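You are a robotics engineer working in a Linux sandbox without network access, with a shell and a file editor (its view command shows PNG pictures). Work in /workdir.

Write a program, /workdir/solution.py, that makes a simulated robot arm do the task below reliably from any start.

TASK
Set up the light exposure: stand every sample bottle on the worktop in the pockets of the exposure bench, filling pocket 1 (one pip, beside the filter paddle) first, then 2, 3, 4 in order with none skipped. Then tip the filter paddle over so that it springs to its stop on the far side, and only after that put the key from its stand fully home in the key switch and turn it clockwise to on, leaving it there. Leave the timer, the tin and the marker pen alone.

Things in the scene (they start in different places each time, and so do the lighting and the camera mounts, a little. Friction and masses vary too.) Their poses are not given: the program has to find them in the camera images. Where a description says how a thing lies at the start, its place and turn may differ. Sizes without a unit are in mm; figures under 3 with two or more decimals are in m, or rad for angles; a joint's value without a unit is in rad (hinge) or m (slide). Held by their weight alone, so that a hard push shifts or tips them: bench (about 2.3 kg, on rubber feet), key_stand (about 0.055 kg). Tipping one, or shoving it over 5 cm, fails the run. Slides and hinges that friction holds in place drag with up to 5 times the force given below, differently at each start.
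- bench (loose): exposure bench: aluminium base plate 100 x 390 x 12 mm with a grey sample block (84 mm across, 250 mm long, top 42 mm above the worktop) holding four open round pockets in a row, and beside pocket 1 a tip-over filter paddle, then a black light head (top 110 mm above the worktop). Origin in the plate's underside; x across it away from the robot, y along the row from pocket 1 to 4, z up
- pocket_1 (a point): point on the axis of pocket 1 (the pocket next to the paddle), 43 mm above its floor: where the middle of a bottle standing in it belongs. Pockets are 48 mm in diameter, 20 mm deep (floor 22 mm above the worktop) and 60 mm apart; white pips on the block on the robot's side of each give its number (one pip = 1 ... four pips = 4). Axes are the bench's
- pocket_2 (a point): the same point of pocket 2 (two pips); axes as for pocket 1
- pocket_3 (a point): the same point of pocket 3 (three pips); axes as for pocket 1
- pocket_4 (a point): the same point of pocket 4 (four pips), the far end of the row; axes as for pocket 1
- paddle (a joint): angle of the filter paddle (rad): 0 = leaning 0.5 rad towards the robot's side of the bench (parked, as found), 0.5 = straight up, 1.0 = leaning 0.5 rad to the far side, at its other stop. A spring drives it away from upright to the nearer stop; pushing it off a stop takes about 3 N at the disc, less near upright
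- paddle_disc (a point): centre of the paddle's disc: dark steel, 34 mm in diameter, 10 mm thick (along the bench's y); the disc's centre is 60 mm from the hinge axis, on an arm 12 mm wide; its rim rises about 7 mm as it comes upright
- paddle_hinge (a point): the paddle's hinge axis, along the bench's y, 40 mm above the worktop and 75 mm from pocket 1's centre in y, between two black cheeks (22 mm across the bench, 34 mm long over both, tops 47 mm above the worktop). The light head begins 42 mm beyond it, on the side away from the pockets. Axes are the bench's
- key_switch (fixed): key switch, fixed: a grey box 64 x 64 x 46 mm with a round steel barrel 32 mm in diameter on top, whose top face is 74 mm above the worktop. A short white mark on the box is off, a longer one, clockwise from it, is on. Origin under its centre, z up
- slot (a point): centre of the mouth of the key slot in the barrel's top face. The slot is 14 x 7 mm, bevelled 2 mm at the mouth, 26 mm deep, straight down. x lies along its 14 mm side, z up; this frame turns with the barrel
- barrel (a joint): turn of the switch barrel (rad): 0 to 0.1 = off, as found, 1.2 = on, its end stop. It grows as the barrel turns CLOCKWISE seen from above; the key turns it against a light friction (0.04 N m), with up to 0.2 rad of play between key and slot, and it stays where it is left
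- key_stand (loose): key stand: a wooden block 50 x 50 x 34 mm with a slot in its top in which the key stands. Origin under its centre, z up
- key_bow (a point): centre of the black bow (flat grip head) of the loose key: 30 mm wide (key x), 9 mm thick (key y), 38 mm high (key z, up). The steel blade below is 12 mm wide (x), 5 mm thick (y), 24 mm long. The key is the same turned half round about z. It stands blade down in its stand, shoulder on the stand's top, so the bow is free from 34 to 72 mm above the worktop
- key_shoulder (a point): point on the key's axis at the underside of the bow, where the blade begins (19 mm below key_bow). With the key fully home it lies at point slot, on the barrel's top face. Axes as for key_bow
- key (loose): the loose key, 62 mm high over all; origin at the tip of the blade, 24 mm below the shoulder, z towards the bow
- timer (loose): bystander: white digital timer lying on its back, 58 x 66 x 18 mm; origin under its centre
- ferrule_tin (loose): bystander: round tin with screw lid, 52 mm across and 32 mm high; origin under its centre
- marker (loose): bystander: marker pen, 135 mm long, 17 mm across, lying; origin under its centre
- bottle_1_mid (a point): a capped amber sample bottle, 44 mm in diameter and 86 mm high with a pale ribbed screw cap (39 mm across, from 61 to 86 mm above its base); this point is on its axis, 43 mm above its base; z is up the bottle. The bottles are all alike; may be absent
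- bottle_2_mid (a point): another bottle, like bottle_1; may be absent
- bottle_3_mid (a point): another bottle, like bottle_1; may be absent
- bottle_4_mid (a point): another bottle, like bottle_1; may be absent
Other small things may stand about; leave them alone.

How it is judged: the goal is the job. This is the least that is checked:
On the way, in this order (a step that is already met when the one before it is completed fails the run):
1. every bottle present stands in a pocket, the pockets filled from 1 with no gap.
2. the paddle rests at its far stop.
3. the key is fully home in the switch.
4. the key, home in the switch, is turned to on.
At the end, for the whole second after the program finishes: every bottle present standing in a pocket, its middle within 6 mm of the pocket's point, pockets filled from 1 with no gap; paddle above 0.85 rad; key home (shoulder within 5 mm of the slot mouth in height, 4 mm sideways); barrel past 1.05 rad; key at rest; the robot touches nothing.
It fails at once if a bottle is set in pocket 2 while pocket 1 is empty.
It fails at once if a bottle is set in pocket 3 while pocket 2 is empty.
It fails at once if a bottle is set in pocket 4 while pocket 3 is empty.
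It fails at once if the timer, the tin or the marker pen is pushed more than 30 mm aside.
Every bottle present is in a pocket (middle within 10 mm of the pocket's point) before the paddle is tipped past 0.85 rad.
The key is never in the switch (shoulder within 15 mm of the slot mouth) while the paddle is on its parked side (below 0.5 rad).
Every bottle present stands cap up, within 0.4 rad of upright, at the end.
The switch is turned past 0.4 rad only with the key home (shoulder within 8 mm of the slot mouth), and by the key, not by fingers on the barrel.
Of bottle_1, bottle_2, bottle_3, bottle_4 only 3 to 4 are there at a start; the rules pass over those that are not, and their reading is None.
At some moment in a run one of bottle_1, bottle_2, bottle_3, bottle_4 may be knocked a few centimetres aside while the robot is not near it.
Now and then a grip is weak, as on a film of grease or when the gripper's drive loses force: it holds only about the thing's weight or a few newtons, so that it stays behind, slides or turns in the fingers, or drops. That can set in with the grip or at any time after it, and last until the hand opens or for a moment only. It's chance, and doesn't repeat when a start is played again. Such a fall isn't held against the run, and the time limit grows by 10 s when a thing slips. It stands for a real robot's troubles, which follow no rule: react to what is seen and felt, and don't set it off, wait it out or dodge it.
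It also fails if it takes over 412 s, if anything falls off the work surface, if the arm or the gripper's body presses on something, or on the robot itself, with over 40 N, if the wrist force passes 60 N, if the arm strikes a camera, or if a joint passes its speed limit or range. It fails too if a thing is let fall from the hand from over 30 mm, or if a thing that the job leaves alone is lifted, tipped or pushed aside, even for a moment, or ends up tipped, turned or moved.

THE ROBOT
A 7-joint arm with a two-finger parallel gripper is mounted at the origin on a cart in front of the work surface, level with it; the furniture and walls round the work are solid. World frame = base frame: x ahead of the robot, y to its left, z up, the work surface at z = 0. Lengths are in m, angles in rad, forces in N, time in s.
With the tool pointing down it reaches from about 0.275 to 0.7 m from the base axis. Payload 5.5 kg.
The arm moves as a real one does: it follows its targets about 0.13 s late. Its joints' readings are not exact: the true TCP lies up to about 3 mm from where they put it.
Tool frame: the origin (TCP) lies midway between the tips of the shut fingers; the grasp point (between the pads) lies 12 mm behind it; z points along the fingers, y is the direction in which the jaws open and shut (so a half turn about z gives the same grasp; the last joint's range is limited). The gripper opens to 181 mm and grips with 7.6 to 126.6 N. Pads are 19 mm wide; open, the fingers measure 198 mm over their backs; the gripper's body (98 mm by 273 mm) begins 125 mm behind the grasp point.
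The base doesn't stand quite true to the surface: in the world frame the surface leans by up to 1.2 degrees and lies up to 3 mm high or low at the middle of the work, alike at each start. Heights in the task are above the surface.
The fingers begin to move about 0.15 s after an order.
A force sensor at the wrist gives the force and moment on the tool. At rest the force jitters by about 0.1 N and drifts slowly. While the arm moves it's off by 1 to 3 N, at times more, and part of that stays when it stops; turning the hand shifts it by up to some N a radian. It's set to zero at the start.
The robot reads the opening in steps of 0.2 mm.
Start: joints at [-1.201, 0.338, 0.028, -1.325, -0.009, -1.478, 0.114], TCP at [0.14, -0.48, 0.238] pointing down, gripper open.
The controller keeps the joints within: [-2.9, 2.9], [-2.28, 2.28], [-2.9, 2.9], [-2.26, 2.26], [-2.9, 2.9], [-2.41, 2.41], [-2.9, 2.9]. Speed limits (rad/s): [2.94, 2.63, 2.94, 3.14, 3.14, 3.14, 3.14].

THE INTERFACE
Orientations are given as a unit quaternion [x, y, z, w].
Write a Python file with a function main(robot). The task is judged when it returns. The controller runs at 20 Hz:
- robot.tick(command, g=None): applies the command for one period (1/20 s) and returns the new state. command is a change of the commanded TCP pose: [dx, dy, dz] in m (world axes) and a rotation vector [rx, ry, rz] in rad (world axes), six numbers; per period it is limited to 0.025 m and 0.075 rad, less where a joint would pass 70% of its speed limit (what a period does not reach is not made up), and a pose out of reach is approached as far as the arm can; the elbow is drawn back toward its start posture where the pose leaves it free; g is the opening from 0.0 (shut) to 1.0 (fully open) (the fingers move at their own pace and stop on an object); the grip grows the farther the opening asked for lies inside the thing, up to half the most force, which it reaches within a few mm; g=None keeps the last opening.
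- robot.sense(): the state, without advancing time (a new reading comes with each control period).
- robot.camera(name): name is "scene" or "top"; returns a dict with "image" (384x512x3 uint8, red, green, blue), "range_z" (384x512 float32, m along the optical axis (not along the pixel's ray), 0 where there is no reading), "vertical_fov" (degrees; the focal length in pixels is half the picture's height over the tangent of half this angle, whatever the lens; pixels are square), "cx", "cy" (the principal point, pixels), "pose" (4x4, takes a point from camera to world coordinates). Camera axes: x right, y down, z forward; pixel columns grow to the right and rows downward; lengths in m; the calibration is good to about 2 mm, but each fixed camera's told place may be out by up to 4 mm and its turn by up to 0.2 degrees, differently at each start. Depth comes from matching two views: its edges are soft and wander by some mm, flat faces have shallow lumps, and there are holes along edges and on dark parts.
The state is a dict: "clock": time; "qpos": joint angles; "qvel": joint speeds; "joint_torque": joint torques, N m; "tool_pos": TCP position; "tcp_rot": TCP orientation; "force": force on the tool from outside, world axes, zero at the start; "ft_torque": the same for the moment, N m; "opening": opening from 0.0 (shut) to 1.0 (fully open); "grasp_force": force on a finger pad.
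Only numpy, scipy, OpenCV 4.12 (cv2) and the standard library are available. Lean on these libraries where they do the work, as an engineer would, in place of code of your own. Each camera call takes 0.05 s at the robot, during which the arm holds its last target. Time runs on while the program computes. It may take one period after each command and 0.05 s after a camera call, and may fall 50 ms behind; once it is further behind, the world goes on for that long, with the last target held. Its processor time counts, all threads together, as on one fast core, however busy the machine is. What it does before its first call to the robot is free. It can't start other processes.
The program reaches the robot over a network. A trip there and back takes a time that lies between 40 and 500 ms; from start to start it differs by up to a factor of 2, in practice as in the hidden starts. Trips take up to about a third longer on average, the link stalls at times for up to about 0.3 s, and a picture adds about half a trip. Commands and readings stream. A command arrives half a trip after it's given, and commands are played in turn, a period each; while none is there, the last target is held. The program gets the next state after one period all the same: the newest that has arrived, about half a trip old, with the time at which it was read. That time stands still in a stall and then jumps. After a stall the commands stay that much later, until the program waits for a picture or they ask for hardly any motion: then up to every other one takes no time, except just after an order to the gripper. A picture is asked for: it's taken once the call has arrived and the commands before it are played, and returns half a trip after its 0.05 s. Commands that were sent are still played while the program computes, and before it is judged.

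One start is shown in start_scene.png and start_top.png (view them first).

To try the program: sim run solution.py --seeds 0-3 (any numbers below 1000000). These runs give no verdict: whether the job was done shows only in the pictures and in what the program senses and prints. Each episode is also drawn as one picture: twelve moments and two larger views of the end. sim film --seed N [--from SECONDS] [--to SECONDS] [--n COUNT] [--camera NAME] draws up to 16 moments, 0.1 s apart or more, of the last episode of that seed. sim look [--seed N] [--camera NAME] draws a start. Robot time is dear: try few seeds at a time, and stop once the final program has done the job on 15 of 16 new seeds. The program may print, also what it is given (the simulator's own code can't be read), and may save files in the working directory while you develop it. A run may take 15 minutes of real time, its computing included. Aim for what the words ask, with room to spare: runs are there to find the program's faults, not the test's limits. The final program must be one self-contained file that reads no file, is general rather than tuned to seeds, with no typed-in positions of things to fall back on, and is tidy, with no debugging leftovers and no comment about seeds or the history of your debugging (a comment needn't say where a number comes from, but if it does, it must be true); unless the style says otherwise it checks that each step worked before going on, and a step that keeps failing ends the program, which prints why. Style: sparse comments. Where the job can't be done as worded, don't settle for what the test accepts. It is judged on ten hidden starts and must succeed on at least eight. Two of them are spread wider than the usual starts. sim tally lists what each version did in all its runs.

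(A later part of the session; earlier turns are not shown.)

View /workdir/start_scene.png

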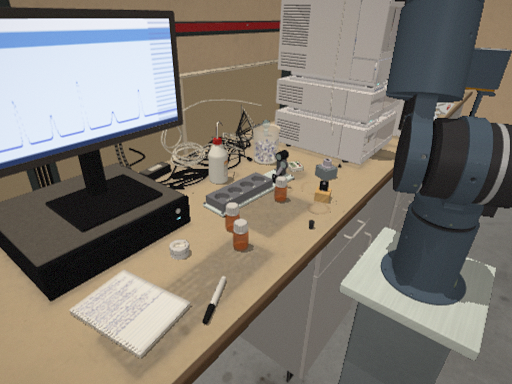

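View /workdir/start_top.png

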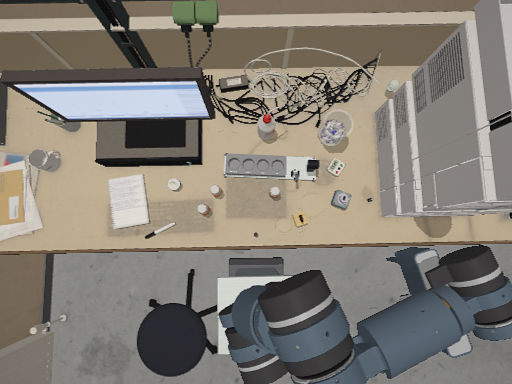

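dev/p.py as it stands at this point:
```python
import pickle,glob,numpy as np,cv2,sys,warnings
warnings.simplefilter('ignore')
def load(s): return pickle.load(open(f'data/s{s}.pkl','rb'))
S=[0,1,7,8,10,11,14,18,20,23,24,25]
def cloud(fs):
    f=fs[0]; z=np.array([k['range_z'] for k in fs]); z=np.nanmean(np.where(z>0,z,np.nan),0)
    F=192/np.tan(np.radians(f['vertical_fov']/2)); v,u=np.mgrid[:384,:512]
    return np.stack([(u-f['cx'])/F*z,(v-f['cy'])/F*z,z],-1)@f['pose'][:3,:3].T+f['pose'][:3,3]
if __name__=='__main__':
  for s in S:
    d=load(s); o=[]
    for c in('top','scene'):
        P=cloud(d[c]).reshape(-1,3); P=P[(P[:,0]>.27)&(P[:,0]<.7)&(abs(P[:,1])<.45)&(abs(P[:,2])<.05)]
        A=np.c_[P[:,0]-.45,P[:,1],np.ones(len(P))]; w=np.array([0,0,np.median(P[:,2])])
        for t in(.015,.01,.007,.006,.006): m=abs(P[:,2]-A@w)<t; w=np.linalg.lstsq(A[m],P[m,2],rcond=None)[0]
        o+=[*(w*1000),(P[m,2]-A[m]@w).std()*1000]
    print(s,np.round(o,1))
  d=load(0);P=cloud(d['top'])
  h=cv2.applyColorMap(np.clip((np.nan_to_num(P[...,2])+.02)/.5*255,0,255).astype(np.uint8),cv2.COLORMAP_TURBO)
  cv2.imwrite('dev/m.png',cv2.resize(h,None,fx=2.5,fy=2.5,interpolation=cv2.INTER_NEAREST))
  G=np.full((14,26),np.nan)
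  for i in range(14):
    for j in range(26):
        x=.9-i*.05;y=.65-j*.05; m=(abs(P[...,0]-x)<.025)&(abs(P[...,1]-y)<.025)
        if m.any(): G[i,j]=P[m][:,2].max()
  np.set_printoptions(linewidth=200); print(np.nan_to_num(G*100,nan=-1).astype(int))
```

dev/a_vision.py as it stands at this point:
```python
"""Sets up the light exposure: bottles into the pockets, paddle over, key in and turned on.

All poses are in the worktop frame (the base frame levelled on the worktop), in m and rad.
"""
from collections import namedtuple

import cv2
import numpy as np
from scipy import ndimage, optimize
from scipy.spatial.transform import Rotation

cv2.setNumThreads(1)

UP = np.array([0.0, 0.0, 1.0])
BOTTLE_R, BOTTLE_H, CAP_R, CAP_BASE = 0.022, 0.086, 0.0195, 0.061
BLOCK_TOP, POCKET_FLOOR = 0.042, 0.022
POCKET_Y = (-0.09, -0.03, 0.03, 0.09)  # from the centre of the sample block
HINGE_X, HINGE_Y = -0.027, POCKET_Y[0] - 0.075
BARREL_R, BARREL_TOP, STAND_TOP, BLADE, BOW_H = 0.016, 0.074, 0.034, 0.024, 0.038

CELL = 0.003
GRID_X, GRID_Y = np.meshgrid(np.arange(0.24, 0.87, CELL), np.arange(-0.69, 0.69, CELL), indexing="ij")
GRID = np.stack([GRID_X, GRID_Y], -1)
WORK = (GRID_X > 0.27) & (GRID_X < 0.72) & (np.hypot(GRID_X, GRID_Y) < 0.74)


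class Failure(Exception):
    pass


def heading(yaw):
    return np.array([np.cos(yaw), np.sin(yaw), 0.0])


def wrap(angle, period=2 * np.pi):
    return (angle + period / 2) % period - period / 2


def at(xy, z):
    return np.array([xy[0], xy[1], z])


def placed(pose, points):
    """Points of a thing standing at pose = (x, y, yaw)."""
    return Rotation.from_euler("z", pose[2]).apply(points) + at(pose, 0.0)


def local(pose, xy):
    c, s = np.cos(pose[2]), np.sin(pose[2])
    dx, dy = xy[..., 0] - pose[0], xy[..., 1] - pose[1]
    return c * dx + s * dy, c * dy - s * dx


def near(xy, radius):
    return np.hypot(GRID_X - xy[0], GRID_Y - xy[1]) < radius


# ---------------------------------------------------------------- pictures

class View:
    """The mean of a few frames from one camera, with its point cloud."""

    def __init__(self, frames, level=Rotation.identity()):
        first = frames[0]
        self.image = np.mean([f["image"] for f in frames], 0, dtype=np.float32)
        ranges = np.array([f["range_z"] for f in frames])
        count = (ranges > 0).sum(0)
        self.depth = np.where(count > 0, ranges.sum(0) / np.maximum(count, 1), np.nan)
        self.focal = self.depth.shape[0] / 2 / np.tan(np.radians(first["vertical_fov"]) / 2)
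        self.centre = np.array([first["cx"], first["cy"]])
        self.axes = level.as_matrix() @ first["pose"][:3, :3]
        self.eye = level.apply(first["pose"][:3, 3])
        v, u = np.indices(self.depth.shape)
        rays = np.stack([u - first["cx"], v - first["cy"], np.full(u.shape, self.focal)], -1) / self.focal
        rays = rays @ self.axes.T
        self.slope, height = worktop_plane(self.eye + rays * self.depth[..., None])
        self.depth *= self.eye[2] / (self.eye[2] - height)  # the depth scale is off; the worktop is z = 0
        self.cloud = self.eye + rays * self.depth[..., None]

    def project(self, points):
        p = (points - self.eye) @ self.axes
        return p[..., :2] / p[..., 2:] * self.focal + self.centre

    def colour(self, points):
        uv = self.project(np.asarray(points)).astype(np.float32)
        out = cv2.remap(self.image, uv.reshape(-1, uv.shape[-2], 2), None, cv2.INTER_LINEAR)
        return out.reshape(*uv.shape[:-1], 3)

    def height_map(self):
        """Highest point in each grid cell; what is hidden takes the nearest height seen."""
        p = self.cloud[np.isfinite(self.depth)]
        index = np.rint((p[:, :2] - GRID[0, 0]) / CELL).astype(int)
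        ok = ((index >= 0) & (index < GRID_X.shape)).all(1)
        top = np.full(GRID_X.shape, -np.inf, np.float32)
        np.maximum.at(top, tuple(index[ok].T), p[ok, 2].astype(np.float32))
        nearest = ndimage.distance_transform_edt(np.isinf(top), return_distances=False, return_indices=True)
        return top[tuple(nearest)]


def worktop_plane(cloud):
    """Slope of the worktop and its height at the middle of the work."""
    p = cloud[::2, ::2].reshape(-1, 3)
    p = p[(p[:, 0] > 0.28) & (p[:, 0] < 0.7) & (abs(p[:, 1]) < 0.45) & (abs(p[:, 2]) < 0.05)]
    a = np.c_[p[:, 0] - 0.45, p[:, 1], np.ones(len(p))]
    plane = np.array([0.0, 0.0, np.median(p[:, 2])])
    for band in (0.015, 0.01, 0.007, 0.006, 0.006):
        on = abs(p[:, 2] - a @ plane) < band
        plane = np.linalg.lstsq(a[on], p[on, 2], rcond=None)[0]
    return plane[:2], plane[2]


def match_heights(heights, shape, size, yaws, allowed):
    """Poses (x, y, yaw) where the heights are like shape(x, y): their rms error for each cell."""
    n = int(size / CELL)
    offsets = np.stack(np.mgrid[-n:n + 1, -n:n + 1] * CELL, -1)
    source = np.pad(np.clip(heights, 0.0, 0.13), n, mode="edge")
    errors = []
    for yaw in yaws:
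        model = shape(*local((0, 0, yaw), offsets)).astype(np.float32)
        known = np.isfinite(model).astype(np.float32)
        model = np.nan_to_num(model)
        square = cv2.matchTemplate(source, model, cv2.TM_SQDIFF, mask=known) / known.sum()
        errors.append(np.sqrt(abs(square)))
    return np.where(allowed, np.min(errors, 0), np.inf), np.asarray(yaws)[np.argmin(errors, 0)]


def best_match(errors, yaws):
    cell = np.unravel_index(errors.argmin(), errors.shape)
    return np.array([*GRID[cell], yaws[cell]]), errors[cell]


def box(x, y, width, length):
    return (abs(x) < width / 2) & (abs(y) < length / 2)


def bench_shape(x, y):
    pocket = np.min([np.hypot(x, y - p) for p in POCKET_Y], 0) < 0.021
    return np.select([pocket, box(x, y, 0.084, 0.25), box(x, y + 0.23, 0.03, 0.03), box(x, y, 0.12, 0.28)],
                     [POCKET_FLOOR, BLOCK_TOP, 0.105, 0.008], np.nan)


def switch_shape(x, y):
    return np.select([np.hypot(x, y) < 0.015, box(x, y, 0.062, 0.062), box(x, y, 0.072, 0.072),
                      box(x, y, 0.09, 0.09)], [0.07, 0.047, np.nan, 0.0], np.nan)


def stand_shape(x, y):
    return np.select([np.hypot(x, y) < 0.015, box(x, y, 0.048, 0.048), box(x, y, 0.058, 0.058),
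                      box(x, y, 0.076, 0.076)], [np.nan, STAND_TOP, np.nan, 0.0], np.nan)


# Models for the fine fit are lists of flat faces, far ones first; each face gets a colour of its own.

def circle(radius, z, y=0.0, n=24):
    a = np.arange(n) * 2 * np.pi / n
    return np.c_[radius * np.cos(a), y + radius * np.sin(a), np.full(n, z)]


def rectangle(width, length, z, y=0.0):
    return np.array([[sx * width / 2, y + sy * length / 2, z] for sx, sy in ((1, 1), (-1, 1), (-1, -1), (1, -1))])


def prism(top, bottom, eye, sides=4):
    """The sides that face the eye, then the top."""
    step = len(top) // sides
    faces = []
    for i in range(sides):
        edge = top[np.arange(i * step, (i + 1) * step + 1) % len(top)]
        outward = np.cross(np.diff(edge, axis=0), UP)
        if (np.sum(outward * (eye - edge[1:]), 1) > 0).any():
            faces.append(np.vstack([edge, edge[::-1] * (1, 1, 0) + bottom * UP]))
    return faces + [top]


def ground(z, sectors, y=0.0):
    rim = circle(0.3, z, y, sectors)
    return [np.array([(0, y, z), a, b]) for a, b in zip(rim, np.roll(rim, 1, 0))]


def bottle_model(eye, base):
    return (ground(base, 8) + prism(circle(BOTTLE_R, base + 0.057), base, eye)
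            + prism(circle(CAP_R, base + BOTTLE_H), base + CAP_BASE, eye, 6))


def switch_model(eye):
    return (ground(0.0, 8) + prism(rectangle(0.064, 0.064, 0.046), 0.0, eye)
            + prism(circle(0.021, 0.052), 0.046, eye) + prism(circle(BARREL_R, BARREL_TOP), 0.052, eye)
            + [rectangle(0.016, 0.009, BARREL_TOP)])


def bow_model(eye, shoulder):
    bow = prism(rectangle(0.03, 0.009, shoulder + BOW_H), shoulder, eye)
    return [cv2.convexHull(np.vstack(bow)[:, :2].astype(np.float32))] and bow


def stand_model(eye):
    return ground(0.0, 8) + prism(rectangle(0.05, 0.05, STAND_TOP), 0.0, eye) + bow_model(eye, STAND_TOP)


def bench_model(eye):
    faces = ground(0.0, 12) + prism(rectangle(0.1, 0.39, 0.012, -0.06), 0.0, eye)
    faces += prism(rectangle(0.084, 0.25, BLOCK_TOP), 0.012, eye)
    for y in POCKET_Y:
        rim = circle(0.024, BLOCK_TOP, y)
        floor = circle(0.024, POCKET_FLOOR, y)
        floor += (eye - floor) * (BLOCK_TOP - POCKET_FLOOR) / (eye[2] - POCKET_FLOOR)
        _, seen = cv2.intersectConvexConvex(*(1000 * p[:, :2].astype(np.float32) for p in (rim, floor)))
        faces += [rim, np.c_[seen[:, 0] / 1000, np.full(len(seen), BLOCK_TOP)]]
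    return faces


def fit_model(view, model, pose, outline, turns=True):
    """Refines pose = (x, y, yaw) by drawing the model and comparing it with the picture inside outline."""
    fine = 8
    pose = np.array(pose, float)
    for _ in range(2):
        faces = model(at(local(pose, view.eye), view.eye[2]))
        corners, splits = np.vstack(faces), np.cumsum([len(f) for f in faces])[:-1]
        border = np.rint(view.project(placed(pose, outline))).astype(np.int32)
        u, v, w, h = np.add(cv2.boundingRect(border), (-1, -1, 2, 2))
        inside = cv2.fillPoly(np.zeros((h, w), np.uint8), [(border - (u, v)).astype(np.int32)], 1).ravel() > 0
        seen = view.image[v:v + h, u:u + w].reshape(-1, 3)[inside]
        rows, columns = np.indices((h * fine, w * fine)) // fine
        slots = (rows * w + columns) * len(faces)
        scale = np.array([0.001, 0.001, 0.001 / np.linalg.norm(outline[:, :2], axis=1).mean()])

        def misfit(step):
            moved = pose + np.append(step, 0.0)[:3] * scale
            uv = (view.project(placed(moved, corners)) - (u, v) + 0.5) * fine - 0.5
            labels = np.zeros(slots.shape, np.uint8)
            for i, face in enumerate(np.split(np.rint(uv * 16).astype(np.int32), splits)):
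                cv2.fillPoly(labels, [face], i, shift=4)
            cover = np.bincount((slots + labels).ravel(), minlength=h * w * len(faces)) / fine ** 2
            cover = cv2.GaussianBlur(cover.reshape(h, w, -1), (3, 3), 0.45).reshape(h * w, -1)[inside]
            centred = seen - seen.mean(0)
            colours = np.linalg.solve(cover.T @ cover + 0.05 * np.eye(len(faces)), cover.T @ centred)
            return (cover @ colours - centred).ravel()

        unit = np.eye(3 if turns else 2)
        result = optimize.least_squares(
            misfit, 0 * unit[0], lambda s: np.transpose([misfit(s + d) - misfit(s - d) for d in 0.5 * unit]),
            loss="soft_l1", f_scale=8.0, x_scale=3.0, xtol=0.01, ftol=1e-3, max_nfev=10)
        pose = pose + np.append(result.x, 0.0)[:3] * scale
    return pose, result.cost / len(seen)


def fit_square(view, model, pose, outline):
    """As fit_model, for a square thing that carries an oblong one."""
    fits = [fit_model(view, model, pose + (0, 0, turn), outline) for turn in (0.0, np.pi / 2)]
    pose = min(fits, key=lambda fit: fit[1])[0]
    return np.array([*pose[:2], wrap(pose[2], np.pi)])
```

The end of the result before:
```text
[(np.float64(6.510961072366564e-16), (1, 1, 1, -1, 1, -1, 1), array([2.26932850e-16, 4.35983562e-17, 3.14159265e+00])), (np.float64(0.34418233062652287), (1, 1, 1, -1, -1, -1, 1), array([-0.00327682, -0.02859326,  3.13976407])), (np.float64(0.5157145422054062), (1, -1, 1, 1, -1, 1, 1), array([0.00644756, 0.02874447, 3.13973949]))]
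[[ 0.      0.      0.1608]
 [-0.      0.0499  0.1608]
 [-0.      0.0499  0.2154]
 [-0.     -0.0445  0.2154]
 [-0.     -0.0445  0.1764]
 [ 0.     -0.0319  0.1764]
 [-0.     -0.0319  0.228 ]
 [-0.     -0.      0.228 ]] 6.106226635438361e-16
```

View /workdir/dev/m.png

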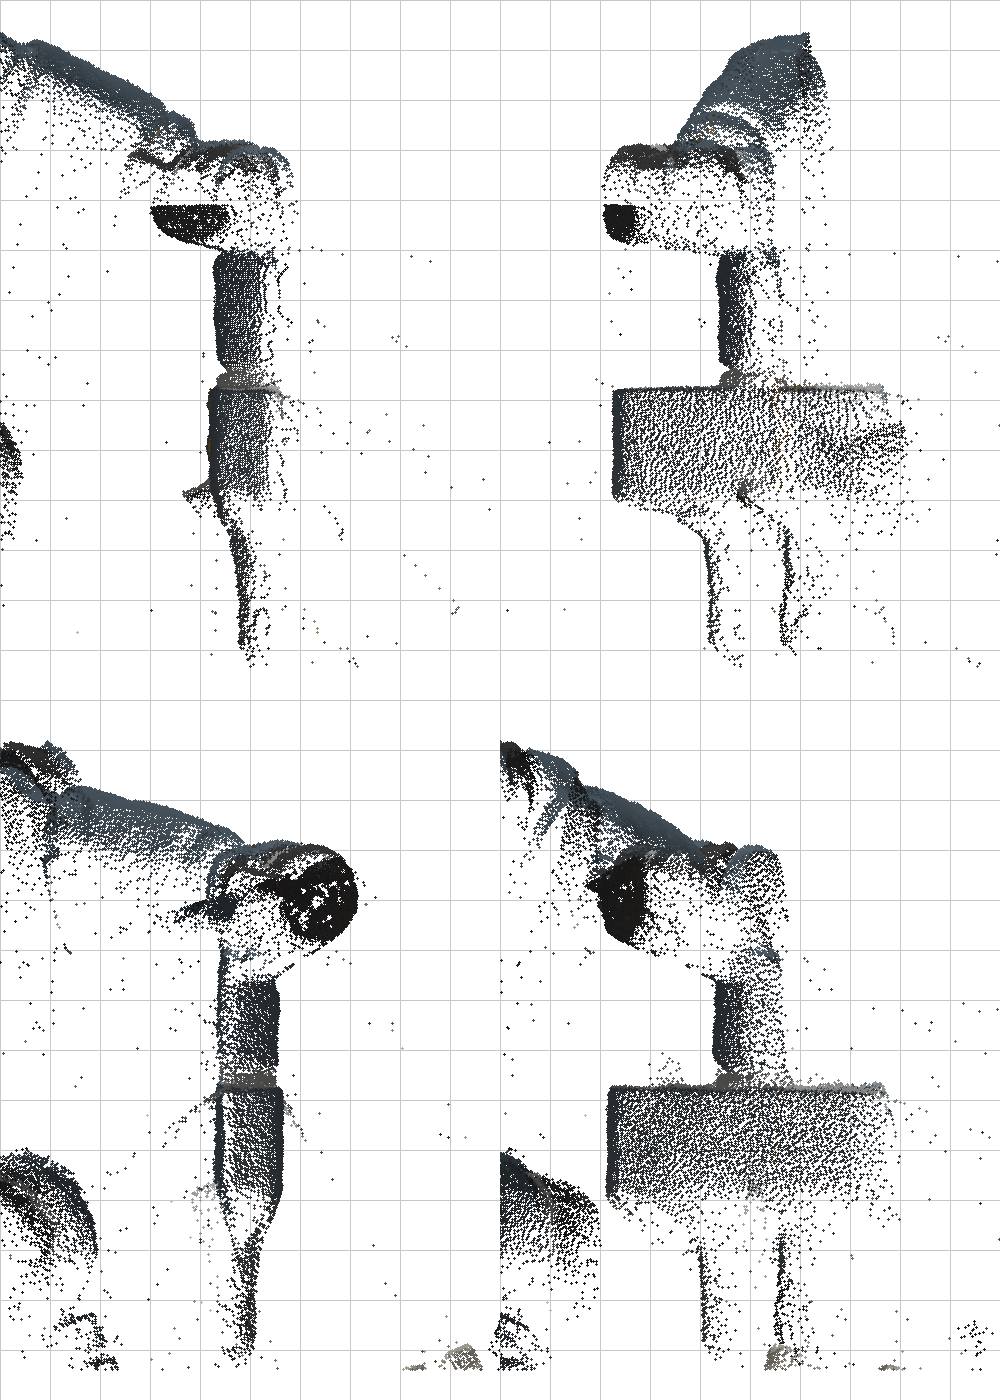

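```bash
cd /workdir; python3 - <<'E'
s=open('dev/a_vision.py').read()
s=s.replace("HINGE_X, HINGE_Y = -0.027","HINGE_X, HINGE_Y = -0.029")
a=s.index("def bow_model"); b=s.index("def bench_model")
s=s[:a]+'''def bow_model(eye, shoulder):
    """The bow's outline as one face."""
    top = rectangle(0.03, 0.009, shoulder + BOW_H)
    corners = np.vstack([top, top - BOW_H * UP])
    seen = (corners - eye)[:, :2] / (corners - eye)[:, 2:]
    return [corners[cv2.convexHull(seen.astype(np.float32), returnPoints=False)[:, 0]]]


def stand_model(eye):
    return ground(0.0, 8) + prism(rectangle(0.05, 0.05, STAND_TOP), 0.0, eye) + bow_model(eye, STAND_TOP)


'''+s[b:]
s=s.replace("def fit_model(view, model, pose, outline, turns=True):",'''def shadow_proof(rgb):
    """Colours as brightness, given little weight, and two ratios that a shadow hardly changes."""
    r, g, b = np.log(rgb + 10.0).T
    return np.c_[25 * (r + g + b), 150 * (r - b), 100 * (2 * g - r - b)]


def fit_model(view, model, pose, outline, turns=True, colouring=np.asarray):''')
s=s.replace("seen = view.image[v:v + h, u:u + w].reshape(-1, 3)[inside]","seen = colouring(view.image[v:v + h, u:u + w].reshape(-1, 3)[inside])")
s=s.replace("pose + (0, 0, turn), outline) for turn","pose + (0, 0, turn), outline, colouring=COL) for turn")
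open('dev/a_vision.py','w').write(s)
E
cat > dev/t2.py <<'E'
from p import load,S
import a_vision as A
from a_vision import *
np.set_printoptions(suppress=True,linewidth=200)
for s in S:
    d=load(s); sl=(View(d['top']).slope+View(d['scene']).slope)/2
    level=Rotation.align_vectors([UP],[[-sl[0],-sl[1],1]])[0]
    v=View(d['top'],level); H=v.height_map()
    w,ew=best_match(*match_heights(H,switch_shape,.065,np.arange(-.75,.8,.15),WORK))
    e,y=match_heights(H,stand_shape,.055,np.arange(-.75,.8,.15),WORK&~near(w,.06))
    dark=ndimage.uniform_filter(v.colour(np.dstack([GRID,0*GRID_X+.06])).mean(-1),3)<.55*ndimage.uniform_filter(v.colour(np.dstack([GRID,0*GRID_X+.034])).mean(-1),15)
    k,ek=best_match(np.where(ndimage.binary_dilation(dark,iterations=2),e,np.inf),y)
    for m,p0,o in((switch_model,w,rectangle(.08,.08,.046)),(stand_model,k,rectangle(.064,.064,.034))):
        r=[[fit_model(v,m,p0+(0,0,t),o,colouring=c) for t in(0,np.pi/2)] for c in(np.asarray,shadow_proof)]
        print(s,m.__name__[:5],r[1][0][0].round(3),((r[1][0][0]-r[0][0][0])*1000).round(1),[round(a[1][1]/a[0][1],2) for a in r])
E
python3 dev/t2.py
```

```text
0 switc [ 0.383 -0.244  0.168] [ -0.2   0.2 -28.6] [np.float64(1.35), np.float64(1.32)]
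0 stand [ 0.44  -0.391 -0.412] [ 0.1 -0.2 -3.5] [np.float64(2.56), np.float64(1.55)]
1 switc [ 0.437 -0.15   0.237] [-0.5  0.3 -3.2] [np.float64(1.23), np.float64(1.16)]
1 stand [ 0.461 -0.31   0.11 ] [ 0.3 -0.9 14.4] [np.float64(2.08), np.float64(1.49)]
7 switc [ 0.388 -0.271  0.267] [-0.4  0.3 -9.4] [np.float64(1.18), np.float64(1.19)]
7 stand [ 0.41  -0.396 -0.166] [ 0.  -0.4 22.2] [np.float64(2.79), np.float64(1.56)]
8 switc [ 0.45  -0.359 -0.056] [  0.2   0.  -30.9] [np.float64(1.22), np.float64(1.19)]
8 stand [ 0.407 -0.181  0.346] [-0.2 -0.4  4.7] [np.float64(2.78), np.float64(1.53)]
10 switc [ 0.437 -0.057  0.283] [-0.5  0.5  5.2] [np.float64(1.2), np.float64(1.21)]
10 stand [ 0.483 -0.243 -0.08 ] [-0.2 -0.1 30.5] [np.float64(2.93), np.float64(2.08)]
11 switc [ 0.481 -0.378  0.145] [ -0.4   1.  -17.6] [np.float64(1.15), np.float64(1.15)]
11 stand [ 0.433 -0.213  0.126] [ 0.4  0.3 41.6] [np.float64(2.19), np.float64(1.58)]
14 switc [ 0.46  -0.39   0.182] [-0.6  0.4 -4.5] [np.float64(1.19), np.float64(1.16)]
14 stand [ 0.408 -0.243 -0.374] [ 0.8 -1.2 56.7] [np.float64(0.98), np.float64(1.41)]
18 switc [ 0.538 -0.419  0.088] [0.  0.8 6. ] [np.float64(1.25), np.float64(1.15)]
18 stand [ 0.471 -0.297  0.215] [-0.2 -0.1 19.9] [np.float64(2.41), np.float64(1.53)]
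20 switc [ 0.468 -0.39   0.402] [ -0.2   0.2 -42.2] [np.float64(1.15), np.float64(1.21)]
20 stand [ 0.437 -0.224 -0.2  ] [ 0.4 -0.2 37.4] [np.float64(1.35), np.float64(1.58)]
23 switc [ 0.427 -0.146 -0.216] [0.1 0.3 8.8] [np.float64(1.11), np.float64(1.15)]
23 stand [ 0.468 -0.274 -0.16 ] [ 0.7  0.1 -3.1] [np.float64(1.67), np.float64(1.72)]
24 switc [ 0.462 -0.206 -0.348] [ -0.5   0.5 -24.3] [np.float64(1.18), np.float64(1.16)]
24 stand [ 0.499 -0.362 -0.062] [-0.1  0.5 12.4] [np.float64(3.15), np.float64(1.54)]
25 switc [ 0.51  -0.222  0.229] [ -0.4   0.4 -17.3] [np.float64(1.19), np.float64(1.19)]
25 stand [ 0.541 -0.368  0.305] [ 0.3 -0.7 22.3] [np.float64(2.03), np.float64(2.01)]
```

```bash
cd /workdir; sed -i 's/colouring=COL/colouring=shadow_proof/' dev/a_vision.py; cat > dev/b_find.py <<'E'


# ---------------------------------------------------------------- finding things

QUARTER = np.arange(-0.75, 0.8, 0.15)


def find_bench(view, heights):
    pose, error = best_match(*match_heights(heights, bench_shape, 0.26, np.arange(-1.3, 1.31, 0.08), WORK))
    if error > 0.022:
        raise Failure("the bench was not found")
    return fit_model(view, bench_model, pose, rectangle(0.104, 0.275, BLOCK_TOP))[0]


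def find_switch(view, heights, allowed):
    pose, error = best_match(*match_heights(heights, switch_shape, 0.065, QUARTER, allowed))
    if error > 0.018:
        raise Failure("the key switch was not found")
    return fit_square(view, switch_model, pose, rectangle(0.08, 0.08, 0.046))


def find_stand(view, heights, allowed):
    """Pose of the stand with the key in it, or None."""
    grey = [view.colour(np.dstack([GRID, np.full(GRID_X.shape, z)])).mean(-1) for z in (0.06, STAND_TOP)]
    bow = ndimage.uniform_filter(grey[0], 3) < 0.65 * ndimage.uniform_filter(grey[1], 15)
    allowed = allowed & ndimage.binary_dilation(bow, iterations=2)
    pose, error = best_match(*match_heights(heights, stand_shape, 0.055, QUARTER, allowed))
    if error > 0.015:
        return None
    return fit_square(view, stand_model, pose, rectangle(0.064, 0.064, STAND_TOP))


def find_upright_bottles(view, heights, allowed):
    """Centres of the bases of the upright bottles: on the worktop, in a pocket or on the block."""
    smooth = ndimage.median_filter(heights, 5)
    tops = ndimage.uniform_filter(smooth, 5)
    offsets = np.hypot(*np.mgrid[-12:13, -12:13]) * CELL
    ring = (offsets > 0.03) & (offsets < 0.036)
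    peaks = allowed & (tops > 0.072) & (tops < 0.14) & (tops == ndimage.maximum_filter(tops, 11))
    bottles = []
    for i, j in np.argwhere(peaks):
        window = np.s_[i - 16:i + 17, j - 16:j + 17]
        blobs = ndimage.label(smooth[window] > tops[i, j] - 0.016)[0]
        cap = blobs == blobs[16, 16]
        if not blobs[16, 16] or not 0.3 < cap.sum() * CELL ** 2 / (np.pi * CAP_R ** 2) < 1.7:
            continue
        xy = GRID[window][cap].mean(0)
        if any(np.linalg.norm(xy - other[:2]) < 0.03 for other in bottles):
            continue
        top = np.median(smooth[near(xy, 0.01)])
        base = min((0.0, POCKET_FLOOR, BLOCK_TOP), key=lambda z: abs(z + BOTTLE_H - top))
        pose, _ = fit_model(view, lambda eye: bottle_model(eye, base), (*xy, 0.0),
                            circle(0.028, base + BOTTLE_H), turns=False)
        bottles.append(at(pose, base))
        print("   bottle", bottles[-1].round(4), (pose[:2] - xy).round(4), round(top, 4), round(cap.sum() * CELL ** 2 / (np.pi * CAP_R ** 2), 2))  # DBG
    return bottles
E
cat > dev/c_arm.py <<'E'


# ---------------------------------------------------------------- clearance

# A hand pose is (x, y, z, yaw, lean): the TCP, the heading of the tool's x axis, and how far the hand
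# leans towards that heading, turning about the line of the jaws.

def orientation(pose):
    return Rotation.from_euler("ZYX", [pose[3], pose[4], np.pi])


def hand_pose(point, yaw, lean=0.0):
    return np.array([*point, yaw, lean])


def raised(pose, z):
    return np.array([pose[0], pose[1], z, pose[3], pose[4]])


def between(a, b, shares):
    """Poses on the way from a to b, swinging round the robot's base."""
    ends = [np.array([np.hypot(p[0], p[1]), np.arctan2(p[1], p[0]), *p[2:]]) for p in (a, b)]
    way = ends[0] + np.outer(shares, ends[1] - ends[0])
    way[:, :2] = way[:, :1] * np.c_[np.cos(way[:, 1]), np.sin(way[:, 1])]
    return way


def lattice(xs, ys, zs, margin):
    points = np.stack(np.meshgrid(xs, ys, zs), -1).reshape(-1, 3)
    return np.c_[points, np.full(len(points), margin)]


def hand_points(opening):
    """Points on the hand in the tool frame, each with the room that it needs."""
    parts = [lattice(np.linspace(-0.034, 0.034, 4), np.linspace(-0.137, 0.137, 15), (-0.14, -0.2, -0.262), 0.01),
             lattice([-0.068], (-0.025, 0, 0.025), (-0.135, -0.19), 0.01),
             lattice((-0.03, 0.03), (-0.03, 0.03), (-0.33, -0.4), 0.01)]
    for back, width, thick in ((0.0, 0.0095, 0.009), (0.025, 0.011, 0.012), (0.06, 0.013, 0.016),
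                               (0.1, 0.02, 0.025), (0.125, 0.03, 0.045)):
        ys = np.outer((-1, 1), opening / 2 + np.array([0.0, thick]))
        parts.append(lattice((-width, 0, width), ys, [-back], 0.002))
    return np.vstack(parts)


def wrist_axis(pose, tool):
    """Centre and axis of the wrist's bend with the elbow up, or None where the arm cannot take the pose."""
    upper, fore = 0.431, 0.353
    centre = pose[:3] - 0.456 * tool[:, 2]
    line = centre - 0.322 * UP
    span = np.linalg.norm(line)
    if not 0.37 < span < 0.77 or np.hypot(*centre[:2]) < 0.2:
        return None
    pitch = np.arcsin(line[2] / span) - np.arccos((span ** 2 + fore ** 2 - upper ** 2) / (2 * span * fore))
    forearm = np.cos(pitch) * heading(np.arctan2(line[1], line[0])) + np.sin(pitch) * UP
    if not 0.4 < np.arccos(forearm @ tool[:, 2]) < 2.2:
        return None
    axis = np.cross(forearm, tool[:, 2])
    axis /= np.linalg.norm(axis)
    last_joint = np.arctan2(-axis @ tool[:, 0], -axis @ tool[:, 1])
    return (centre, axis) if abs(last_joint) < 2.35 else None


class Obstacles:
    """Sideways distance to the nearest thing, level by level."""
    LEVELS = np.r_[np.arange(0.012, 0.14, 0.006), np.arange(0.14, 0.8, 0.03)]
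    AMPLE = 0.02

    def __init__(self, heights, ignore=False):
        heights = np.where(ignore | (GRID_X < 0.28), 0.0, ndimage.median_filter(heights, 3))
        heights[heights > 0.145] += 0.06  # thin tops do not show in the depth picture
        self.room = np.array([cv2.distanceTransform((heights < z).astype(np.uint8), cv2.DIST_L2, 5)
                              for z in self.LEVELS]).clip(0, 1000) * CELL

    def around(self, points):
        i, j = np.clip(np.rint((points[:, :2] - GRID[0, 0]) / CELL).astype(int), 0, np.subtract(GRID_X.shape, 1)).T
        level = (np.searchsorted(self.LEVELS, points[:, 2] - 0.006) - 1).clip(0)
        return np.minimum(self.room[level, i, j] - CELL / 2, np.hypot(points[:, 0], points[:, 1]) - 0.15)

    def clearance(self, pose, hand):
        """Room to spare for the hand and wrist, up to AMPLE; negative if there is none."""
        tool = orientation(pose).as_matrix()
        wrist = wrist_axis(pose, tool)
        if wrist is None:
            return -1.0
        points = pose[:3] + hand[:, :3] @ tool.T
        housing = wrist[0] + np.outer((0.01, 0.05, 0.09, 0.12), wrist[1]) - 0.04 * UP
        return min((self.around(points) - hand[:, 3]).min(), self.around(housing).min() - 0.07, self.AMPLE)

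    def route(self, start, goal, hand, via=()):
        """The roomiest of a few ways from start to goal, and its clearance."""
        def drawn_in(pose):
            return pose * np.r_[[min(1.0, 0.42 / np.hypot(*pose[:2]))] * 2, 1, 1, 1]

        ways = [[goal], *([stop, goal] for stop in via), [drawn_in(start), goal], [drawn_in(goal), goal],
                [drawn_in(start), drawn_in(goal), goal]]
        enough = min(self.clearance(start, hand), self.clearance(goal, hand), 0.012) - 0.002
        scored = []
        for way in ways:
            poses = np.vstack([between(a, b, np.linspace(0, 1, 3 + int(travel_time(a, b, 0.015, 0.12))))
                               for a, b in zip([start] + way, way)])
            scored.append((way, min(self.clearance(pose, hand) for pose in poses)))
            if scored[-1][1] >= enough:
                break
        return max(scored, key=lambda item: item[1])


def travel_time(a, b, speed, turn_speed):
    length = np.linalg.norm(np.diff(between(a, b, np.linspace(0, 1, 5))[:, :3], axis=0), axis=1).sum()
    return max(length / speed, abs(a[3] - b[3]) / turn_speed, 2 * abs(a[4] - b[4]) / turn_speed)


# ---------------------------------------------------------------- the arm

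PERIOD, STROKE = 0.05, 0.181


class Arm:
    """Streams commands and keeps the target pose. Readings come up to a second after the command."""

    def __init__(self, robot, level):
        self.robot, self.level = robot, level
        self.read(robot.sense())
        self.target = self.pose.copy()
        self.asked = self.opening
        self.stale = 0

    def read(self, state):
        self.state = state
        yaw, lean, _ = (self.level * Rotation.from_quat(state["tcp_rot"])).as_euler("ZYX")
        self.pose = hand_pose(self.level.apply(state["tool_pos"]), yaw, lean)
        self.wrench = np.r_[state["force"], state["ft_torque"]]
        self.opening = state["opening"] * STROKE

    def step(self, target=None):
        target = self.target if target is None else target
        if not hasattr(self, "attitude"):
            self.attitude = self.level * Rotation.from_quat(self.state["tcp_rot"])
        attitude = orientation(target)
        change = self.level.inv().apply([target[:3] - self.target[:3], (attitude * self.attitude.inv()).as_rotvec()])
        self.target, self.attitude = target.copy(), attitude
        clock = self.state["clock"]
        self.read(self.robot.tick(change.ravel(), float(np.clip(self.asked / STROKE, 0.0, 1.0))))
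        self.stale = self.stale + 1 if self.state["clock"] == clock else 0

    def wait(self, seconds):
        """Holds still for this long on the robot's clock; returns the mean wrench."""
        end, wrenches = self.state["clock"] + seconds, []
        while self.state["clock"] < end:
            self.step()
            wrenches.append(self.wrench)
        return np.mean(wrenches, 0)

    def error(self):
        error = self.target - self.pose
        error[3] = wrap(error[3])
        return error

    def settle(self):
        for _ in range(50):
            self.step()
            if abs(self.error()[:3]).max() < 0.002 and abs(self.error()[3:]).max() < 0.02 \
                    and abs(self.state["qvel"]).max() < 0.01:
                return

    def move(self, goal, speed=0.25, turn_speed=0.9, settle=True):
        start = self.target.copy()
        steps = int((travel_time(start, goal, speed, turn_speed) * 1.5 + 0.4) / PERIOD)
        t = np.arange(1, steps + 1) / steps
        for pose in between(start, goal, t * t * (3 - 2 * t)):
            self.step(pose)
        if settle:
            self.settle()
E
cat > dev/harness.py <<'E'


import pickle as _pk, hashlib as _h, traceback as _tb
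class _Rec:
    def __init__(s, robot):
        s.r=robot; s.f=None; s.buf=[]
    def put(s,x):
        s.buf.append(x)
        if s.f:
            for b in s.buf: _pk.dump(b,s.f)
            s.f.flush(); s.buf=[]
    def sense(s): return s.r.sense()
    def tick(s,c,g=None):
        st=s.r.tick(c,g); s.put(('t',np.array(c),g,st)); return st
    def camera(s,n):
        f=s.r.camera(n)
        if s.f is None:
            tag=_h.md5(f['pose'].tobytes()).hexdigest()[:6]; print('LOG',tag); s.f=open(f'/workdir/logs/{tag}.pkl','wb')
        s.put(('c',n,f,s.r.sense()['clock'])); return f
_main=main
def main(robot):
    np.set_printoptions(suppress=True,linewidth=200,precision=4)
    _main(_Rec(robot))
E
cat > dev/exp1.py <<'E'

def main(robot):
    ft=[robot.camera('top') for _ in range(3)]; fs=[robot.camera('scene')]
    sl=(View(ft).slope+View(fs).slope)/2
    level=Rotation.align_vectors([UP],[[-sl[0],-sl[1],1]])[0]
    v=View(ft,level);H=v.height_map()
    b=find_bench(v,H); bx,by=local(b,GRID); free=WORK&~box(bx,by+.06,.15,.42)
    w=find_switch(v,H,free); k=find_stand(v,H,free&~near(w,.06)); bs=find_upright_bottles(v,H,free&~near(w,.05)&~near(k,.04))
    print(b,w,k)
    a=Arm(robot,level)
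    def show(t): print(t,round(a.state['clock'],1),'err',(a.error()*1e3).round(2),'open',round(a.opening*1e3,1),'gf',round(a.state['grasp_force'],1),a.state['qpos'].round(2))
    a.asked=.056
    a.move(hand_pose((.3,-.25,.17),-.7),settle=False)
    c=w[:2].copy()
    for yaw in (0,-1.57,0,-1.57):
        a.move(hand_pose(at(c,max(a.target[2],.066)),yaw),settle=False); a.move(hand_pose(at(c,.066),yaw),speed=.1); show('at')
        w0=a.wait(.4); j=heading(yaw+np.pi/2); tr=[]
        while a.asked>.03:
            if a.stale<2:a.asked-=.0002
            a.step(); f=(a.wrench-w0)[:3]@j; tr.append((a.opening*1e3,f,a.state['grasp_force'],a.pose[:3]@j*1e3))
            if abs(f)>2: break
        p=a.pose.copy(); op=a.opening
        for i in range(20): a.step(); tr.append((a.opening*1e3,(a.wrench-w0)[:3]@j,a.state['grasp_force'],a.pose[:3]@j*1e3))
        print(np.array(tr[-25::2]).round(2).T)
        c=c+j[:2]*((p[:2]-c)@j[:2]-np.sign(f)*(.016-op/2)) ; print('c-w',(c-w[:2])*1e3)
        a.asked=.046; a.wait(1)
    d=c-w[:2]
    a.move(raised(a.target,.15),settle=False)
    bo=min(bs,key=lambda q:np.linalg.norm(q[:2]-b[:2]))[:2]+d
    a.asked=.063; a.move(hand_pose(at(bo,.15),.8),settle=False); a.move(hand_pose(at(bo,.069),.8),speed=.1); show('bottle')
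    for o in (.042,.04,.039,.0385,.038,.0375,.037,.036,.038):
        a.asked=o; a.wait(1.2); show(o)
    w0=a.wait(.5); a.move(raised(a.target,.08),speed=.05); print('weight',a.wait(.5)-w0)
    a.move(raised(a.target,.18),speed=.1,settle=False)
    pk=placed(b,[[0,POCKET_Y[0],0]])[0][:2]+d
    a.move(hand_pose(at(pk,.18),.8),speed=.12)
    for off in ((.005,0),(0,.005),(-.004,0),(0,-.004),(0,0)):
        a.move(hand_pose(at(pk+off,.069+.049),.8),speed=.05); show(off); w0=a.wait(.4); tr=[]
        while a.target[2]>.08:
            a.step(a.target-[0,0,.00015*(a.stale<2),0,0]); tr.append(np.r_[a.pose[2]*1e3,(a.wrench-w0)[:3],(a.wrench-w0)[3:5]*10])
            if tr[-1][3]>3: break
        for i in range(24): a.step(); tr.append(np.r_[a.pose[2]*1e3,(a.wrench-w0)[:3],(a.wrench-w0)[3:5]*10])
        print(np.array(tr[::-3][:22][::-1]).round(1).T); show('down')
    a.asked=.05;a.wait(1); a.move(raised(a.target,.17),speed=.1)
E
mkdir -p logs; cat dev/a_vision.py dev/b_find.py dev/c_arm.py dev/exp1.py dev/harness.py > dev/run.py; sim run dev/run.py --seeds 1
```

```text
seed 1: ran (121.05 s, 1.13 s of it while the program computed)
  peaks (forces smoothed over 0.04 s; joint_speed as a share of its limit): {'wrist_N': 30.81, 'joint_speed': 0.23}
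  printed:
    LOG ffa6d1
       bottle [0.3306 0.2833 0.    ] [ 0.0029 -0.0014] 0.0829 0.92
       bottle [0.4613 0.2307 0.    ] [0.0011 0.0011] 0.0843 0.72
       bottle [ 0.4738 -0.0506  0.    ] [0.0021 0.0015] 0.0836 0.75
    [0.5817 0.0218 0.1768] [ 0.4366 -0.1492  0.2532] [ 0.4613 -0.3097  0.0994]
    at 11.0 err [-0.07  0.3  -0.44  0.07  1.1 ] open 56.0 gf 0.0 [-0.21  0.41 -0.02 -1.75  0.02 -0.98 -0.24]
    [[  40.8    40.33   40.01   39.53   39.22   38.74   38.43   38.11   38.11   38.11   38.11   38.11   38.11]
     [  -0.04   -1.45   -2.42   -3.78   -5.43   -6.74   -7.91   -8.13   -7.88   -7.43   -8.34   -8.54   -8.58]
     [   0.      0.61    1.13    1.83    2.6     3.33    3.84    3.96    3.83    3.64    4.15    4.11    4.12]
     [-149.5  -149.61 -149.77 -149.91 -150.05 -150.2  -150.36 -150.49 -150.53 -150.54 -150.51 -150.51 -150.51]]
    c-w [ 0.     -4.5729]
    at 23.9 err [-0.03  0.3  -0.44  0.06  1.03] open 46.0 gf 0.0 [-0.12  0.46 -0.16 -1.7   0.09 -0.99  1.26]
    [[ 40.33  40.01  39.53  39.22  38.74  38.43  38.27  37.8   37.64  37.64  37.64  37.64  37.64]
     [  0.57   1.33   2.12   3.49   4.99   6.04   6.35   7.23   7.32   7.27   7.47   7.32   7.33]
     [  0.18   0.54   1.07   1.72   2.48   3.03   3.22   3.65   3.68   3.65   3.72   3.68   3.68]
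     [436.56 436.72 436.88 437.04 437.17 437.34 437.42 437.63 437.65 437.66 437.65 437.66 437.66]]
    c-w [ 4.1465 -4.5696]
    at 34.3 err [-0.05  0.3  -0.44  0.07  1.06] open 46.0 gf 0.0 [-0.24  0.42  0.   -1.74  0.01 -0.99 -0.24]
    [[  32.58   32.1    31.79   31.63   31.47   31.31   31.15   31.15   31.15   31.15   31.15   31.15   31.15]
     [   0.04    1.      1.26    1.3     2.12    2.06    2.63    2.89    3.23    3.43    3.53    4.08    4.3 ]
     [   0.      0.51    6.03   14.82   27.57   36.73   49.8    56.81   56.87   56.87   56.86   56.86   56.86]
     [-154.07 -153.96 -153.89 -153.9  -153.91 -153.92 -153.93 -153.94 -153.95 -153.95 -153.95 -153.95 -153.96]]
    c-w [ 4.1465 -4.793 ]
    at 46.7 err [-0.03  0.3  -0.44  0.06  1.03] open 46.0 gf 0.0 [-0.12  0.47 -0.15 -1.69  0.09 -1.    1.26]
    [[ 32.58  32.1   31.79  31.63  31.47  31.31  31.15  31.15  31.15  31.15  31.15  31.15  31.15]
     [ -0.03   0.13   0.17   0.43   0.58   1.02   0.81   1.24   1.49   1.63   1.04   1.41   1.17]
     [  0.     0.     5.6   15.14  25.78  37.38  45.37  55.35  55.46  55.46  55.47  55.47  55.47]
     [440.69 440.69 440.75 440.74 440.73 440.72 440.72 440.7  440.7  440.7  440.71 440.71 440.71]]
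    c-w [ 4.137 -4.793]
    bottle 62.5 err [-0.08  0.3  -0.45  0.07  1.1 ] open 62.9 gf 0.0 [-0.02  0.44 -0.   -1.69  0.01 -1.01 -0.83]
    0.042 63.8 err [-0.04  0.3  -0.45  0.07  1.04] open 42.1 gf 0.0 [-0.    0.45 -0.02 -1.69  0.02 -1.01 -0.83]
    0.04 65.0 err [-0.03  0.3  -0.44  0.06  1.03] open 40.0 gf 0.1 [ 0.    0.45 -0.03 -1.68  0.03 -1.01 -0.84]
    0.039 66.3 err [-0.13  0.31 -0.44  0.07  1.17] open 39.1 gf 0.1 [ 0.01  0.45 -0.04 -1.68  0.03 -1.01 -0.84]
    0.0385 67.5 err [ 0.07  0.3  -0.45  0.07  0.88] open 38.6 gf 2.3 [ 0.01  0.45 -0.04 -1.68  0.04 -1.02 -0.84]
    0.038 68.8 err [-0.    0.3  -0.44  0.06  0.99] open 38.3 gf 13.9 [ 0.02  0.45 -0.05 -1.68  0.04 -1.02 -0.85]
    0.0375 70.0 err [-0.05  0.3  -0.45  0.06  1.05] open 38.1 gf 27.4 [ 0.02  0.45 -0.05 -1.68  0.04 -1.02 -0.85]
    0.037 71.2 err [-0.08  0.3  -0.44  0.06  1.09] open 38.0 gf 41.7 [ 0.02  0.45 -0.05 -1.68  0.04 -1.02 -0.85]
    0.036 72.4 err [-0.11  0.36 -0.45 -0.08  1.01] open 37.8 gf 63.3 [ 0.02  0.46 -0.05 -1.68  0.04 -1.02 -0.85]
    0.038 73.6 err [-0.16 -0.06 -0.45 -0.74  1.41] open 38.3 gf 13.9 [ 0.02  0.46 -0.05 -1.68  0.04 -1.02 -0.85]
    weight [ 0.1294  0.2561 -0.5966  0.0371 -0.0024  0.0036]
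    (0.005, 0) 82.8 err [ 0.04  0.33 -0.53  0.07  0.85] open 38.3 gf 13.9 [-0.1   0.65  0.11 -1.18 -0.06 -1.32 -0.8 ]
    [[117.8 117.5 117.2 116.9 116.6 116.4 115.5 114.8 114.3 113.9 113.5 113.  112.5 112.2 112.1 112.  111.9 111.9 111.9 111.9 111.9 111.8]
     [ -0.5  -0.2  -0.2  -0.2  -0.4  -0.3  -0.5  -0.   -0.2  -0.4  -0.6  -0.1  -0.6  -1.2  -3.1  -4.7  -5.9  -6.7  -6.7  -6.7  -5.8  -6.1]
     [ -0.2  -0.1  -0.   -0.3  -0.3   0.   -0.2  -0.2  -0.1  -0.   -0.3  -0.1  -0.2  -0.1   0.1   0.4   0.4   0.5   0.4   0.5   1.3   1.2]
     [ -0.3   0.1   0.3  -0.1  -0.4  -0.4  -0.2  -0.    0.   -0.1  -0.2  -0.   -0.1   4.9  12.4  20.   25.9  27.9  28.1  28.2  26.5  26.7]
     [ -0.1   0.    0.3  -0.   -0.2  -0.   -0.1   0.    0.1   0.    0.    0.    0.1   0.2   1.1   1.8   2.2   2.5   2.4   2.6   4.6   4.6]
     [  0.1  -0.1   0.1   0.2   0.2   0.1  -0.1  -0.1   0.2   0.    0.   -0.1   0.    2.1   7.5  12.3  16.3  17.3  17.6  17.4  15.   14.8]]
    down 87.1 err [-0.06  0.49 -1.65  0.02  0.94] open 38.3 gf 13.9 [-0.1   0.65  0.11 -1.19 -0.06 -1.31 -0.8 ]
    (0, 0.005) 88.4 err [-0.85  0.07 -0.07 -1.66  1.38] open 38.4 gf 15.3 [-0.1   0.64  0.11 -1.2  -0.06 -1.31 -0.79]
    [[118.1 118.  117.7 117.5 117.2 116.9 115.7 114.6 114.1 113.7 113.2 112.7 112.2 111.9 111.8 111.6 111.3 111.3 111.3 111.3 111.3 111.3]
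     [ -0.3   0.1   0.1  -0.3  -0.3  -0.4  -0.1  -0.2   0.1  -0.   -0.   -0.1   0.1  -0.6  -1.4  -2.   -0.3  -1.   -1.1  -1.   -1.   -0.9]
     [  0.3   0.1   0.4   0.3   0.3   0.1  -0.2   0.1   0.1   0.1   0.2   0.1   0.2  -0.1  -0.4  -0.7  -1.4  -1.4  -1.2  -1.3  -1.2  -1.1]
     [ -0.1   0.2  -0.1  -0.1  -0.6   0.   -0.4  -0.1  -0.3   0.1   0.1   0.3   0.1   4.5   9.5  12.6  12.8  13.8  13.7  13.6  13.7  13.6]
     [ -0.    0.1   0.2  -0.    0.4  -0.1  -0.1  -0.1  -0.    0.1  -0.   -0.1  -0.2   0.2   0.7   0.4  -2.5  -1.8  -1.8  -1.7  -1.9  -1.6]
     [  0.   -0.1  -0.3  -0.2   0.1   0.    0.1  -0.    0.1  -0.    0.    0.   -0.2   1.8   5.6   7.8   2.7   4.3   4.1   4.2   4.2   4.3]]
    down 92.7 err [-0.43  0.73 -1.27  0.97  1.48] open 38.3 gf 14.2 [-0.09  0.64  0.11 -1.21 -0.06 -1.29 -0.79]
    (-0.004, 0) 93.9 err [-0.67 -0.08 -0.2  -0.33  1.51] open 38.3 gf 14.3 [-0.1   0.63  0.11 -1.21 -0.05 -1.31 -0.8 ]
    [[118.4 118.4 117.8 117.4 117.1 116.6 115.3 114.4 113.9 113.4 113.  112.5 112.1 111.8 111.5 111.2 111.1 111.  111.  111.  111.  111. ]
     [ -0.2  -0.   -0.3  -0.   -0.   -0.1   0.4  -0.1  -0.1  -0.3   0.1  -0.2   0.1   0.2   0.7   0.7   1.5   0.9   0.9   1.    0.9   1.3]
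     [  0.2   0.4   0.4   0.3  -0.    0.3   0.4   0.3   0.1   0.6   0.4   0.3   0.4   1.2   0.8   1.    1.    1.3   1.3   1.1   1.2   1.3]
     [ -0.1   0.1  -0.2  -0.2  -0.3  -0.   -0.2  -0.1  -0.4  -0.3  -0.1  -0.    0.1   3.5   6.9   9.8  11.2  11.8  11.8  11.5  11.7  11.7]
     [  0.   -0.   -0.   -0.1   0.1   0.   -0.    0.   -0.   -0.1  -0.1  -0.1  -0.1   2.7   1.9   2.3   1.8   2.8   3.    2.6   2.5   2.5]
     [ -0.   -0.1   0.1  -0.2   0.1   0.3  -0.1   0.1   0.    0.1  -0.1   0.1  -0.2   0.4  -0.8  -0.5  -1.6  -0.8  -0.9  -0.9  -0.9  -1.1]]
    down 98.2 err [-0.76  0.32 -1.13  0.16  2.23] open 38.3 gf 14.1 [-0.1   0.63  0.1  -1.23 -0.05 -1.29 -0.8 ]
    (0, -0.004) 99.4 err [ 0.53 -0.02  0.22  0.64  0.95] open 38.3 gf 14.2 [-0.11  0.64  0.11 -1.2  -0.05 -1.31 -0.81]
    [[118.2 118.2 118.2 117.7 116.4 115.5 114.9 114.4 113.9 113.4 112.9 112.4 112.  111.7 111.6 111.5 111.4 111.4 111.4 111.4 111.4 111.4]
     [ -0.1  -0.   -0.1  -0.    0.2   0.1   0.3   0.2   0.1  -0.    0.    0.2   0.3   0.3   0.   -1.   -1.5  -2.   -2.   -1.8  -1.8  -2.1]
     [ -0.   -0.    0.3  -0.1   0.3  -0.3  -0.2   0.1  -0.    0.4   0.3   0.1   0.2   0.4   1.7   3.3   4.6   4.9   4.8   4.9   4.8   4.8]
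     [ -0.2  -0.1   0.    0.5   0.3   0.3   0.    0.2   0.4   0.2   0.6   0.4   0.6   4.2   9.7  16.1  20.5  20.8  20.9  21.   21.   20.9]
     [ -0.1  -0.   -0.    0.1   0.1  -0.1   0.   -0.1   0.2   0.2  -0.   -0.    0.1   1.6   4.8  10.2  13.   13.4  13.7  13.6  13.7  13.6]
     [ -0.1  -0.1  -0.1   0.1   0.    0.2   0.   -0.    0.    0.2  -0.   -0.   -0.   -0.    0.8   4.3   6.    6.8   6.8   7.    6.9   6.9]]
    down 103.8 err [-0.51  0.93 -1.51  0.67  1.79] open 38.3 gf 14.1 [-0.11  0.64  0.11 -1.21 -0.06 -1.3  -0.81]
    (0, 0) 105.3 err [ 0.76  1.68  0.24  1.7  -0.55] open 38.3 gf 14.2 [-0.1   0.64  0.11 -1.2  -0.06 -1.31 -0.8 ]
    [[97.5 97.1 96.6 96.2 95.8 95.3 94.8 94.5 93.9 93.5 93.1 92.6 92.2 91.8 91.7 91.6 91.5 91.5 91.5 91.5 91.5 91.5]
     [-0.1 -0.2 -0.2 -0.1 -0.2 -0.1 -0.3  0.  -0.  -0.  -0.3 -0.4 -0.2 -0.2 -0.8 -1.2 -2.1 -2.1 -2.3 -2.3 -2.1 -2.3]
     [ 0.2  0.4  0.1 -0.1  0.  -0.1  0.1  0.1 -0.1  0.   0.1  0.1 -0.1  0.6  1.9  2.6  3.3  3.6  3.7  3.6  3.5  3.6]
     [ 0.3  0.2  0.1  0.1  0.1  0.   0.4  0.6  0.7  0.7  0.7  0.6  0.6  4.9 10.9 16.  20.1 20.5 20.4 20.5 20.5 20.4]
     [ 0.2  0.1  0.   0.   0.2  0.   0.1  0.1  0.3  0.   0.2  0.2  0.1  2.3  6.8  8.6 10.5 11.7 11.5 11.6 11.6 11.4]
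     [-0.2  0.   0.2  0.  -0.   0.  -0.1 -0.1  0.   0.  -0.1  0.1 -0.   0.6  3.2  5.2  7.4  7.7  7.6  7.6  7.5  7.6]]
    down 116.2 err [-0.57  0.18 -1.58  0.38  2.34] open 38.3 gf 13.9 [-0.1   0.66  0.1  -1.24 -0.05 -1.25 -0.8 ]
seed 1 drawn, picture: /workdir/pics/film_15_1.png
1 run
```

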